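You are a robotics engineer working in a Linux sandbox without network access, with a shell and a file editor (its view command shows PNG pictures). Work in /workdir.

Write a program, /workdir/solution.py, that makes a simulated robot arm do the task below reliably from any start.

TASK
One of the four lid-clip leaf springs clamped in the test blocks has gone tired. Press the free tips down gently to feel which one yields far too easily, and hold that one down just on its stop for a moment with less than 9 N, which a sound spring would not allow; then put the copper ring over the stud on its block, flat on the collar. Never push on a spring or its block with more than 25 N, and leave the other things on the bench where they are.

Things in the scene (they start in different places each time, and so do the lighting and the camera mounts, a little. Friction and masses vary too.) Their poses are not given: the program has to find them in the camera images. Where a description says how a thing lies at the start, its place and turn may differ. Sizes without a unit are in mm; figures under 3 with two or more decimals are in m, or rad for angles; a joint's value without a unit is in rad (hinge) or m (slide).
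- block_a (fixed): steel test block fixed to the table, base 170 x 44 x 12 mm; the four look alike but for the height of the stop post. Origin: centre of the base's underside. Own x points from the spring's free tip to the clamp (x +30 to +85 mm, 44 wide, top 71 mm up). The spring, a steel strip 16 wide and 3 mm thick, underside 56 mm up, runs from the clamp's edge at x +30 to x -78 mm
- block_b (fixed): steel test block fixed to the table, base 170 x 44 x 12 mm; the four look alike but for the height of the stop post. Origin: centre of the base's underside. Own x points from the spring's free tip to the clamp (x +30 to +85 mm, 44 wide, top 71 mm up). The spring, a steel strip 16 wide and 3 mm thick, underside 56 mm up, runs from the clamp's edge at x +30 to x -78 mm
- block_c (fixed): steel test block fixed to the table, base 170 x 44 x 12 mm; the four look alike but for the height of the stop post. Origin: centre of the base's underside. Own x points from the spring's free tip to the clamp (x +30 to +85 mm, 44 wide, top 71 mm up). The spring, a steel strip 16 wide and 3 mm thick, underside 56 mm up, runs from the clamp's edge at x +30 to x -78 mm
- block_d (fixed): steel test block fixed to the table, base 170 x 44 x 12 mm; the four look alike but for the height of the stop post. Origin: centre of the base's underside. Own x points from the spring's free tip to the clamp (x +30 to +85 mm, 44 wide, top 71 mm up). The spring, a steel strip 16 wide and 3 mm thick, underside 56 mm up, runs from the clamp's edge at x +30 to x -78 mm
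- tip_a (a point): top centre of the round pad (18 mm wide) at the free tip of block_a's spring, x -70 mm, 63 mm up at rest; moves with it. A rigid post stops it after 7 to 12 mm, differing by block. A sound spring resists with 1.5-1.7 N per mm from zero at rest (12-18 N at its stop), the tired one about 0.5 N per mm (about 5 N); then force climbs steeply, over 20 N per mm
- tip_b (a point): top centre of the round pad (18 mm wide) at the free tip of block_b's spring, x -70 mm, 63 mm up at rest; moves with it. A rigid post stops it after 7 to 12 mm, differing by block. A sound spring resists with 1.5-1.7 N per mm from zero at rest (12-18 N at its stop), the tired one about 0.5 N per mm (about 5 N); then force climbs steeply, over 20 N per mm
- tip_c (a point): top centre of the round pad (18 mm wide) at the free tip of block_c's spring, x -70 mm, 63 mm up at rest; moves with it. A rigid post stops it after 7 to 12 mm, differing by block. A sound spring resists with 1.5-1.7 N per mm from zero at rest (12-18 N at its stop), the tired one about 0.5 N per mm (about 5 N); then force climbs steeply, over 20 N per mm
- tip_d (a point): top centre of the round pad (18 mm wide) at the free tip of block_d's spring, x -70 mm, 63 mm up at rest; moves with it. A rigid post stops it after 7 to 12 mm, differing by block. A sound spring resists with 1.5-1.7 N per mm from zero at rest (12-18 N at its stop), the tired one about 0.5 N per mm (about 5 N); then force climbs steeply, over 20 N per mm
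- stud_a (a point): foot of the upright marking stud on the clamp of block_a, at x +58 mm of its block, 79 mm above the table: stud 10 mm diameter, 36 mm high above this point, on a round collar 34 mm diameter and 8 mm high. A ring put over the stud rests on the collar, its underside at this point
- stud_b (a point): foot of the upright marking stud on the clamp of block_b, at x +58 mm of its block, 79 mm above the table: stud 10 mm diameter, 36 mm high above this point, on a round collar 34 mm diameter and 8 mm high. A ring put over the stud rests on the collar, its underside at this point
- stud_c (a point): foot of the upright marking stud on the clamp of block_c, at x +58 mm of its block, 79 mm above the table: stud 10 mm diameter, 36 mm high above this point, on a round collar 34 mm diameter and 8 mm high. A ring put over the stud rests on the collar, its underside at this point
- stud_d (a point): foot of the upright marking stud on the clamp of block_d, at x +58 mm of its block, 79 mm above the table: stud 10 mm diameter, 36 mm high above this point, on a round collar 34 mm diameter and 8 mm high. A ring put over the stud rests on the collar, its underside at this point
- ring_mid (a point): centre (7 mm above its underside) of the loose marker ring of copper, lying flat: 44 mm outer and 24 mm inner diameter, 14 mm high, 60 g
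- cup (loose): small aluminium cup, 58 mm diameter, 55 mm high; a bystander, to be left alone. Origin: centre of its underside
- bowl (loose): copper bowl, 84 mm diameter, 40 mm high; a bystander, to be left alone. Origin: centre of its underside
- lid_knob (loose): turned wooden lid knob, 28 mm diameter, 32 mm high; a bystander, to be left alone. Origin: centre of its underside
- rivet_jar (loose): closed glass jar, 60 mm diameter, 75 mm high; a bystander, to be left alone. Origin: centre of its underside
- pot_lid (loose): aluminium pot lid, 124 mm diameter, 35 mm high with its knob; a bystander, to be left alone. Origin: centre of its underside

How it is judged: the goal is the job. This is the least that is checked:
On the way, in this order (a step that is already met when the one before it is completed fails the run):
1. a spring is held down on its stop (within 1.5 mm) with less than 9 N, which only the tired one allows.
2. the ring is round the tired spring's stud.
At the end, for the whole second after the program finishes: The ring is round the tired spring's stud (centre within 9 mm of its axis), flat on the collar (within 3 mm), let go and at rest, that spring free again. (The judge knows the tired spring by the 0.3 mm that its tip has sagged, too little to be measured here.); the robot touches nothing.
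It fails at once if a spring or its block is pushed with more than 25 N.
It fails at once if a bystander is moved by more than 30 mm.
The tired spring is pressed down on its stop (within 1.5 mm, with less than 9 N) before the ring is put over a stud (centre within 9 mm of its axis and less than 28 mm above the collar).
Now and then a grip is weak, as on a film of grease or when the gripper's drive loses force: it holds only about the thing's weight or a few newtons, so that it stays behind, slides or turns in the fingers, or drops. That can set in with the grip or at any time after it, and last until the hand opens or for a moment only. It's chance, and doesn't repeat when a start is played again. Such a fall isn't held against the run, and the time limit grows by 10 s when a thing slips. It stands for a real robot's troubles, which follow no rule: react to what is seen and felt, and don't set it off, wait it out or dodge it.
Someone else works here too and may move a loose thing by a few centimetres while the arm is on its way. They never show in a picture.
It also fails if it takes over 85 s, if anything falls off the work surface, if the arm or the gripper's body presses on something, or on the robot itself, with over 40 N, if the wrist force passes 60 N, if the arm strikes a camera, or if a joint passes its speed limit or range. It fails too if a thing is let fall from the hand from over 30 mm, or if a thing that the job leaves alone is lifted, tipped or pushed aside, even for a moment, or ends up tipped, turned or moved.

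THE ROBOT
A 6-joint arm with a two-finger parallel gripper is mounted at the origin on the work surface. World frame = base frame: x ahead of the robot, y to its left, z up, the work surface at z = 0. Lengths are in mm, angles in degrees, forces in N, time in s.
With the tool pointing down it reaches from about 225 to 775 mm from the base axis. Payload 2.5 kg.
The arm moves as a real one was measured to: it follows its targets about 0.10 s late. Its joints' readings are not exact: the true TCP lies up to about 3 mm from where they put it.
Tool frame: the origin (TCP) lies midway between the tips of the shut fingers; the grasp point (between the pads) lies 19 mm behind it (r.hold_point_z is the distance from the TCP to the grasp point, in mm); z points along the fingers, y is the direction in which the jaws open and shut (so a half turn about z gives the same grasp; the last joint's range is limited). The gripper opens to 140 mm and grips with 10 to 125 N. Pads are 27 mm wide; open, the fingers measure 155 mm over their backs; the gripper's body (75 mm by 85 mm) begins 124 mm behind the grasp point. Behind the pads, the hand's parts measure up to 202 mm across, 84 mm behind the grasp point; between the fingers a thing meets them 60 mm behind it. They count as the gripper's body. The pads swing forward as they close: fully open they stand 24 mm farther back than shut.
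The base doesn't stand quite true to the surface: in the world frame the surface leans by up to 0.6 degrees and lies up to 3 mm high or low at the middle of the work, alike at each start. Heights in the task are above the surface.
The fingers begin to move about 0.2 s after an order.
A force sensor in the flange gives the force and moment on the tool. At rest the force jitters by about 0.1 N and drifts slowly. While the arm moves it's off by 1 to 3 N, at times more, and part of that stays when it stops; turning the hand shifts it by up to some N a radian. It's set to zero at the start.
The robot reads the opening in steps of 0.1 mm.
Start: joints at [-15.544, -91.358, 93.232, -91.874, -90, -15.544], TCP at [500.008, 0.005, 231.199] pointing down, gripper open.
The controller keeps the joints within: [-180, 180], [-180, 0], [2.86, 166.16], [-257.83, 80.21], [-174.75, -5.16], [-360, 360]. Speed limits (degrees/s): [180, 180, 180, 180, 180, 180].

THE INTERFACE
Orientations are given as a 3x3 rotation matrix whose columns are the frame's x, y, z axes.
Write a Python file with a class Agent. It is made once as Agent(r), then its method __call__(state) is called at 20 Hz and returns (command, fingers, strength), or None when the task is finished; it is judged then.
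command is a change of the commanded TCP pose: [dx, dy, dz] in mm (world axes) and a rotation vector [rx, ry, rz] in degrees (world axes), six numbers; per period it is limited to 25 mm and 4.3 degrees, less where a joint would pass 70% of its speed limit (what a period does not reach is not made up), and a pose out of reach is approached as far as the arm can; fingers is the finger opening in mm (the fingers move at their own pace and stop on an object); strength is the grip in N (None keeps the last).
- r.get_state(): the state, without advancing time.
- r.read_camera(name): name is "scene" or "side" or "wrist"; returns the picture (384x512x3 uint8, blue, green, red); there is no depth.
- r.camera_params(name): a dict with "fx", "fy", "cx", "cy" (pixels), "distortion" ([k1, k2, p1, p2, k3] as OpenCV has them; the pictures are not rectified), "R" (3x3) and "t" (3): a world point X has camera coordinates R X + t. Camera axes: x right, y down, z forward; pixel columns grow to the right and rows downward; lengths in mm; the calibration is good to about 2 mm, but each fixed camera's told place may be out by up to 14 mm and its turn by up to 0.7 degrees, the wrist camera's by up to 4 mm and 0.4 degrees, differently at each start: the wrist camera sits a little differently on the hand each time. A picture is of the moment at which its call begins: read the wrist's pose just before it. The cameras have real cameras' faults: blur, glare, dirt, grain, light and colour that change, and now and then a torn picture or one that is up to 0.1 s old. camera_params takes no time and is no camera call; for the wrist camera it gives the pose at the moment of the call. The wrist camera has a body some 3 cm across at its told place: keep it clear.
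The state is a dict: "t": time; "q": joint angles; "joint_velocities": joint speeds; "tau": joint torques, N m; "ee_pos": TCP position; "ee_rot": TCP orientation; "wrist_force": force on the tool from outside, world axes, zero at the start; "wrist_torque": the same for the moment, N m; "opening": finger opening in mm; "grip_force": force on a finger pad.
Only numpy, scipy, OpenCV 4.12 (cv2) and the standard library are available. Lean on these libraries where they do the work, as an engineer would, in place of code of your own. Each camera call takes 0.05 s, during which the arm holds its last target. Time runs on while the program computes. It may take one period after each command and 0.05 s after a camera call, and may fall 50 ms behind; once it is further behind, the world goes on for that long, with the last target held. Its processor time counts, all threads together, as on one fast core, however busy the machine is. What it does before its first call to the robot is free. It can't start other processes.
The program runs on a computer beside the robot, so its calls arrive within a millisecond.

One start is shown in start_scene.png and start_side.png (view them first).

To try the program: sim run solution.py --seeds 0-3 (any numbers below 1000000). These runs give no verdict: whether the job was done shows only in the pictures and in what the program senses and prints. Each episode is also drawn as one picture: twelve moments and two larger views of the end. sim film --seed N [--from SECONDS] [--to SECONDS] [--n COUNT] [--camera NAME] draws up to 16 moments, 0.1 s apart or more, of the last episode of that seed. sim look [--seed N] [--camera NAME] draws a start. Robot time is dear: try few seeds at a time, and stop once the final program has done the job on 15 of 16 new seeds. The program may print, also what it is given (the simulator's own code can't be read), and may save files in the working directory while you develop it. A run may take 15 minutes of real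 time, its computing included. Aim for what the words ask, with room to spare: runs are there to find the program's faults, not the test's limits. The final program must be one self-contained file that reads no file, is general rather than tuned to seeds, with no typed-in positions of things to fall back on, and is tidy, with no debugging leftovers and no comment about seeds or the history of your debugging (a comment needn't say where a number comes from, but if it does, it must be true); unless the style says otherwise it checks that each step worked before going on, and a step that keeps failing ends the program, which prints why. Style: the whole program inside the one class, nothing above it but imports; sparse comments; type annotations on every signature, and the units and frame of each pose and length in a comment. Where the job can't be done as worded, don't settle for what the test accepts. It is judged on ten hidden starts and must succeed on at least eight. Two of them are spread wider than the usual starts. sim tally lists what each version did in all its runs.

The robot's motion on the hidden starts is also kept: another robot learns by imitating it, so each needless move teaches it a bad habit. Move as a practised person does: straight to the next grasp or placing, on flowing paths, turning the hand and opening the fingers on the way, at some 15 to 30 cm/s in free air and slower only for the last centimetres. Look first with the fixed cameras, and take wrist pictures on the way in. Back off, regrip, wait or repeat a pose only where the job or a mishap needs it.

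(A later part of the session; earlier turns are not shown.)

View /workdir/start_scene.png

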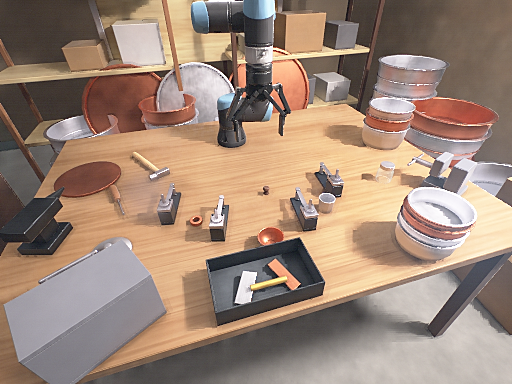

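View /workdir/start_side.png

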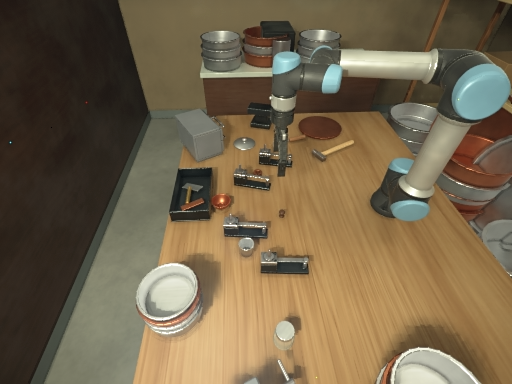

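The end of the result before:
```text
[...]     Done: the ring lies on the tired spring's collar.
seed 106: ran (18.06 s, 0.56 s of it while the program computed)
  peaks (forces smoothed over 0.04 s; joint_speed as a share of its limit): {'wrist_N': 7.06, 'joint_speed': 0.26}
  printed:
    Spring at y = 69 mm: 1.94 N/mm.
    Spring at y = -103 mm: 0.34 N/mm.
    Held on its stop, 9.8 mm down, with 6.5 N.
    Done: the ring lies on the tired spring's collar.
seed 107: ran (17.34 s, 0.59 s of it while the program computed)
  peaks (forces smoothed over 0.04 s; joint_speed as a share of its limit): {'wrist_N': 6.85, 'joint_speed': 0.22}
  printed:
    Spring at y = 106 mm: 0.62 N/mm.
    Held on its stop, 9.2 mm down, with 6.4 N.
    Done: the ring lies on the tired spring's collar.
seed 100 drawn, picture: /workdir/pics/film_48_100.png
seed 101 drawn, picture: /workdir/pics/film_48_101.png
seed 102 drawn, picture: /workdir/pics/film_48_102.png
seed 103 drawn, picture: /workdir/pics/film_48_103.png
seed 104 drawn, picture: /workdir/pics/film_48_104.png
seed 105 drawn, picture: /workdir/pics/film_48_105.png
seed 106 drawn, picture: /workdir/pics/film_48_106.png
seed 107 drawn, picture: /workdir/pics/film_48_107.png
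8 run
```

```bash
cd /workdir; sim run solution.py --seeds 108-115 | grep -v -e drawn -e printed; python3 - <<'E'
import cv2,glob,numpy as np
ims=[]
for s in range(100,116):
    im=cv2.imread(sorted(glob.glob(f'pics/film_*_{s}.png'))[-1])[675:,:600]
    im=im[60:390,60:540].copy(); cv2.putText(im,str(s),(5,25),0,.8,(0,255,0),2); ims.append(im)
cv2.imwrite('pics/ends.png',np.vstack([np.hstack(ims[i:i+4]) for i in range(0,16,4)]))
E
sim tally
```

View /workdir/pics/ends.png

```text
seed 108: ran (18.22 s, 0.57 s of it while the program computed)
  peaks (forces smoothed over 0.04 s; joint_speed as a share of its limit): {'wrist_N': 6.7, 'joint_speed': 0.32}; upsets: ['ring was moved 27 mm at 3.7 s']
    Spring at y = 19 mm: 1.79 N/mm.
    Spring at y = -66 mm: 0.54 N/mm.
    Held on its stop, 9.1 mm down, with 6.7 N.
    Done: the ring lies on the tired spring's collar.
seed 109: ran (29.27 s, 0.57 s of it while the program computed)
  peaks (forces smoothed over 0.04 s; joint_speed as a share of its limit): {'wrist_N': 6.81, 'joint_speed': 0.29}
    Spring at y = -15 mm: 1.74 N/mm.
    Spring at y = 129 mm: 1.66 N/mm.
    Spring at y = 377 mm: 1.89 N/mm.
    Spring at y = -337 mm: 0.67 N/mm.
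    Held on its stop, 9.4 mm down, with 6.7 N.
    Done: the ring lies on the tired spring's collar.
seed 110: ran (24.07 s, 0.57 s of it while the program computed)
  peaks (forces smoothed over 0.04 s; joint_speed as a share of its limit): {'wrist_N': 6.75, 'joint_speed': 0.21}
    Spring at y = 91 mm: 1.93 N/mm.
    Spring at y = -134 mm: 1.70 N/mm.
    Spring at y = -289 mm: 0.43 N/mm.
    Held on its stop, 9.5 mm down, with 6.6 N.
    Done: the ring lies on the tired spring's collar.
seed 111: ran (15.61 s, 0.56 s of it while the program computed)
  peaks (forces smoothed over 0.04 s; joint_speed as a share of its limit): {'wrist_N': 6.91, 'joint_speed': 0.22}
    Spring at y = 15 mm: 0.62 N/mm.
    Held on its stop, 9.6 mm down, with 6.3 N.
    Done: the ring lies on the tired spring's collar.
seed 112: ran (20.64 s, 0.99 s of it while the program computed)
  peaks (forces smoothed over 0.04 s; joint_speed as a share of its limit): {'wrist_N': 7.06, 'joint_speed': 0.27}
    Spring at y = -27 mm: 1.78 N/mm.
    Spring at y = 187 mm: 1.78 N/mm.
    Spring at y = 323 mm: 0.62 N/mm.
    Held on its stop, 9.2 mm down, with 6.4 N.
    Done: the ring lies on the tired spring's collar.
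seed 113: ran (18.87 s, 0.57 s of it while the program computed)
  peaks (forces smoothed over 0.04 s; joint_speed as a share of its limit): {'wrist_N': 6.98, 'joint_speed': 0.26}
    Spring at y = 6 mm: 1.72 N/mm.
    Spring at y = -80 mm: 0.58 N/mm.
    Held on its stop, 9.4 mm down, with 6.3 N.
    Done: the ring lies on the tired spring's collar.
seed 114: ran (19.02 s, 0.87 s of it while the program computed)
  peaks (forces smoothed over 0.04 s; joint_speed as a share of its limit): {'wrist_N': 6.76, 'joint_speed': 0.29}
    Spring at y = 20 mm: 1.59 N/mm.
    Spring at y = -106 mm: 0.56 N/mm.
    Held on its stop, 9.2 mm down, with 6.3 N.
    Done: the ring lies on the tired spring's collar.
seed 115: ran (22.9 s, 0.5 s of it while the program computed)
  peaks (forces smoothed over 0.04 s; joint_speed as a share of its limit): {'wrist_N': 6.71, 'joint_speed': 0.24}
    Spring at y = -10 mm: 1.63 N/mm.
    Spring at y = -145 mm: 1.91 N/mm.
    Spring at y = -356 mm: 0.71 N/mm.
    Held on its stop, 10.2 mm down, with 6.6 N.
    Done: the ring lies on the tired spring's collar.
8 run
versions 1-3: 17 runs
version 4, dev/logged.py: 1 runs, on seeds 1; peak wrist force 8 N, highest fall 0 mm, largest shift of a thing to be left alone 0 mm
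version 5, dev/logged.py: 4 runs, on seeds 9-12; peak wrist force 7 N, highest fall 0 mm, largest shift of a thing to be left alone 0 mm
version 6, dev/logged.py: 4 runs, on seeds 4-7; peak wrist force 7 N, highest fall 0 mm, largest shift of a thing to be left alone 0 mm
version 7, dev/logged.py: 4 runs, on seeds 0,6,13-14; peak wrist force 9 N, highest fall 0 mm, largest shift of a thing to be left alone 0 mm
version 8, dev/fault_behind.py: 1 runs, on seeds 16; peak wrist force 7 N, highest fall 7 mm, largest shift of a thing to be left alone 0 mm
version 9, dev/fault_mid.py: 1 runs, on seeds 17; peak wrist force 6 N, highest fall 110 mm, largest shift of a thing to be left alone 0 mm
version 10, dev/fault_late.py: 1 runs, on seeds 18; peak wrist force 7 N, highest fall 0 mm, largest shift of a thing to be left alone 0 mm
version 11, dev/fault_stud.py: 1 runs, on seeds 19; peak wrist force 6 N, highest fall 0 mm, largest shift of a thing to be left alone 0 mm
version 12, dev/fault_near.py: 1 runs, on seeds 20; peak wrist force 7 N, highest fall 66 mm, largest shift of a thing to be left alone 0 mm
version 13, dev/logged.py: 4 runs, on seeds 21-24; peak wrist force 7 N, highest fall 0 mm, largest shift of a thing to be left alone 0 mm
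version 14, dev/fault_lower.py: 1 runs, on seeds 25; peak wrist force 7 N, highest fall 17 mm, largest shift of a thing to be left alone 0 mm
version 15, solution.py as it stands: 16 runs, on seeds 100-115; peak wrist force 7 N, highest fall 0 mm, largest shift of a thing to be left alone 0 mm
```

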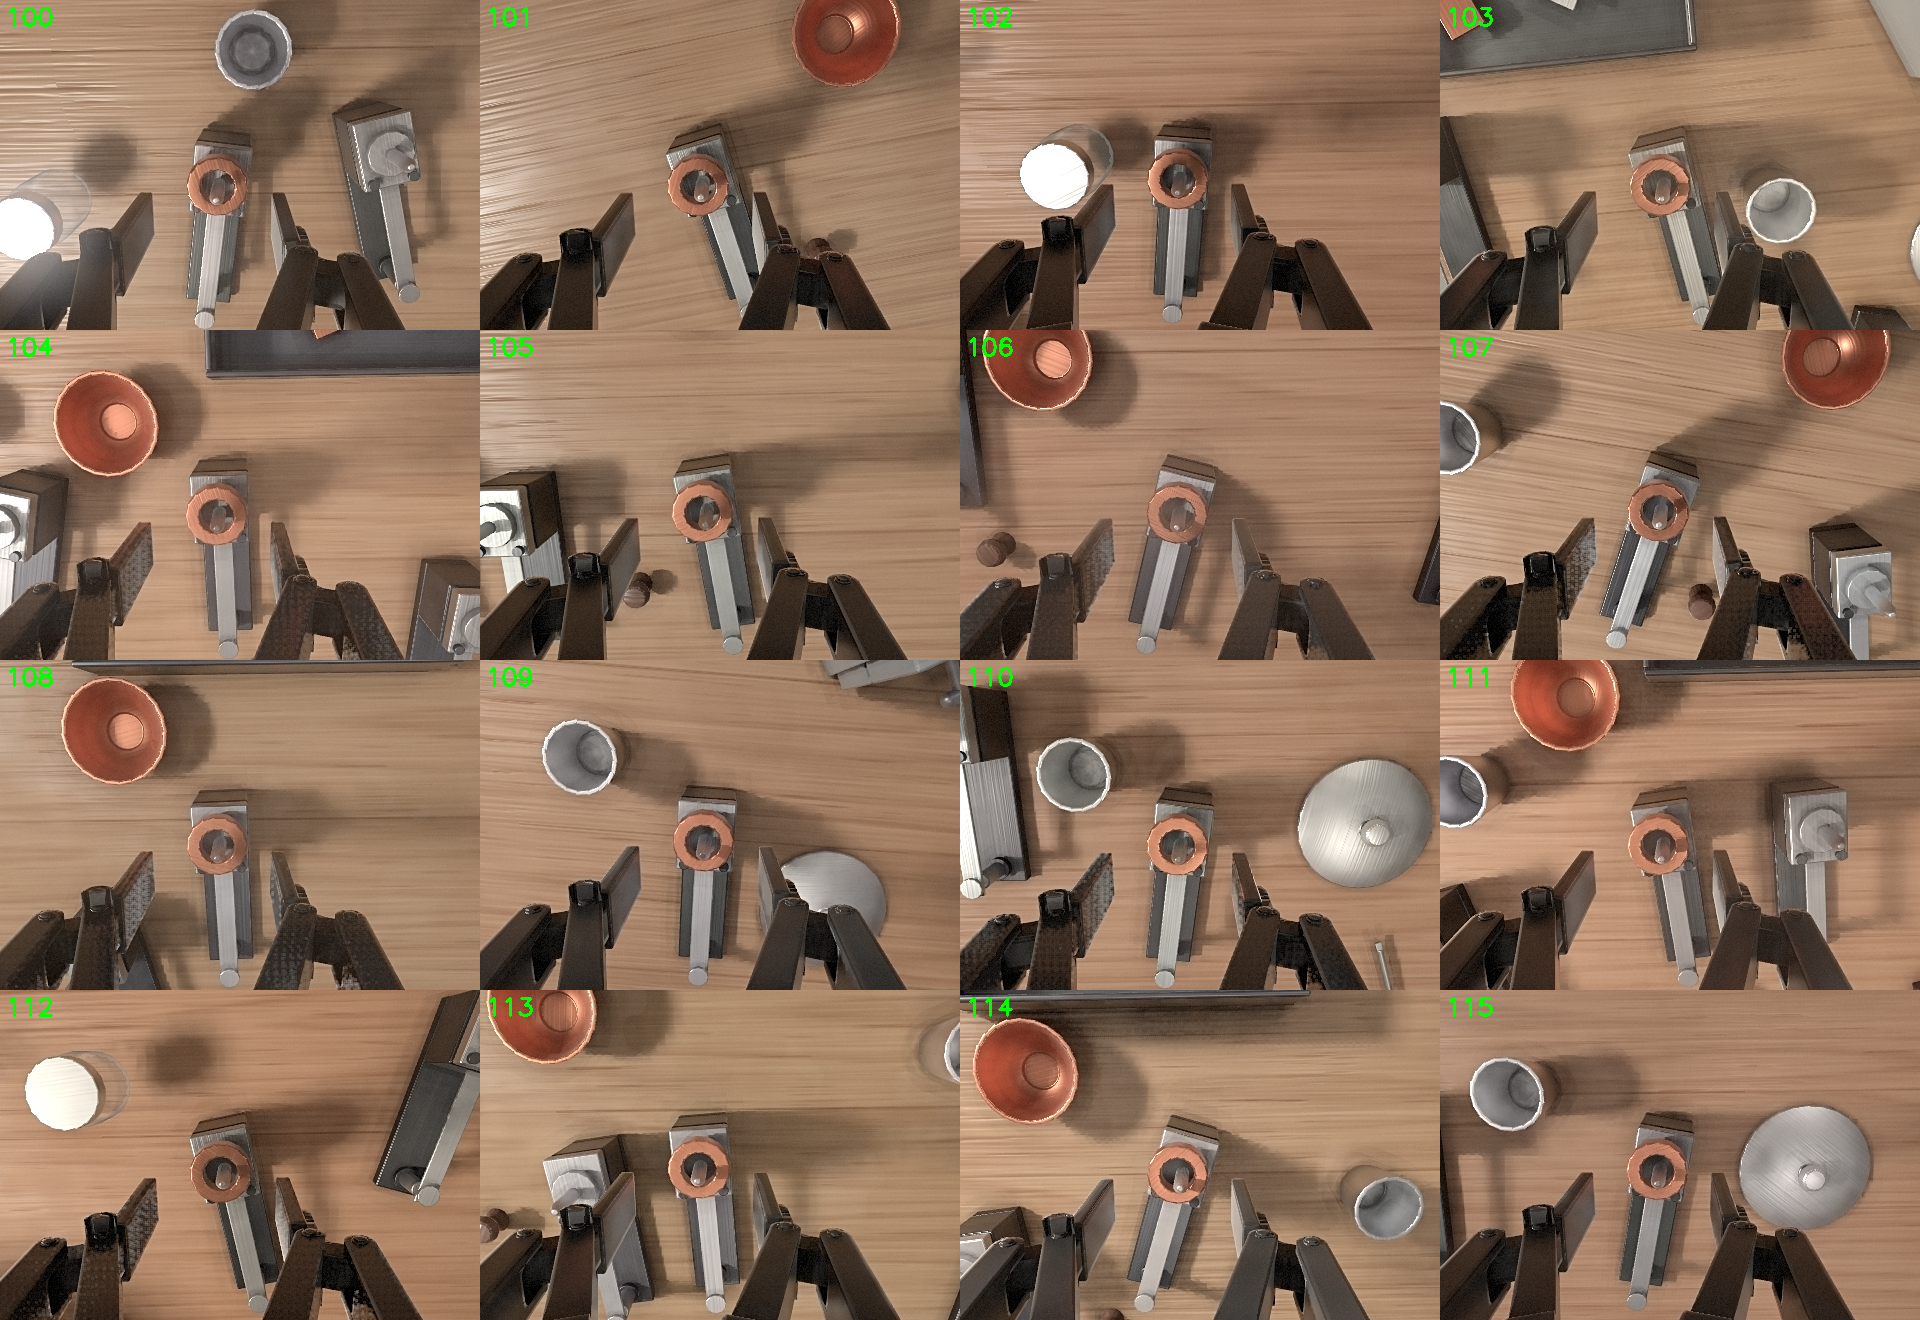

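```bash
cd /workdir; python3 - <<'E'
import ast
src=open('solution.py').read(); t=ast.parse(src)
print([type(n).__name__ for n in t.body if not isinstance(n,(ast.Import,ast.ImportFrom))])
print('unannotated',[f.name for f in ast.walk(t) if isinstance(f,ast.FunctionDef) and (f.returns is None or any(a.annotation is None and a.arg!='self' for a in f.args.args))],'lambdas',sum(isinstance(n,ast.Lambda) for n in ast.walk(t)))
print([w for w in ('seed','open(','pickle','debug') if w in src], len(src.splitlines()))
E
```

```text
['ClassDef']
unannotated [] lambdas 0
[] 834
```

```bash
cd /workdir && wc -l solution.py && python3 -c "import ast;ast.parse(open('solution.py').read());print('parses')" && sim tally
```

```text
834 solution.py
parses
versions 1-3: 17 runs
version 4, dev/logged.py: 1 runs, on seeds 1; peak wrist force 8 N, highest fall 0 mm, largest shift of a thing to be left alone 0 mm
version 5, dev/logged.py: 4 runs, on seeds 9-12; peak wrist force 7 N, highest fall 0 mm, largest shift of a thing to be left alone 0 mm
version 6, dev/logged.py: 4 runs, on seeds 4-7; peak wrist force 7 N, highest fall 0 mm, largest shift of a thing to be left alone 0 mm
version 7, dev/logged.py: 4 runs, on seeds 0,6,13-14; peak wrist force 9 N, highest fall 0 mm, largest shift of a thing to be left alone 0 mm
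version 8, dev/fault_behind.py: 1 runs, on seeds 16; peak wrist force 7 N, highest fall 7 mm, largest shift of a thing to be left alone 0 mm
version 9, dev/fault_mid.py: 1 runs, on seeds 17; peak wrist force 6 N, highest fall 110 mm, largest shift of a thing to be left alone 0 mm
version 10, dev/fault_late.py: 1 runs, on seeds 18; peak wrist force 7 N, highest fall 0 mm, largest shift of a thing to be left alone 0 mm
version 11, dev/fault_stud.py: 1 runs, on seeds 19; peak wrist force 6 N, highest fall 0 mm, largest shift of a thing to be left alone 0 mm
version 12, dev/fault_near.py: 1 runs, on seeds 20; peak wrist force 7 N, highest fall 66 mm, largest shift of a thing to be left alone 0 mm
version 13, dev/logged.py: 4 runs, on seeds 21-24; peak wrist force 7 N, highest fall 0 mm, largest shift of a thing to be left alone 0 mm
version 14, dev/fault_lower.py: 1 runs, on seeds 25; peak wrist force 7 N, highest fall 17 mm, largest shift of a thing to be left alone 0 mm
version 15, solution.py as it stands: 16 runs, on seeds 100-115; peak wrist force 7 N, highest fall 0 mm, largest shift of a thing to be left alone 0 mm
```

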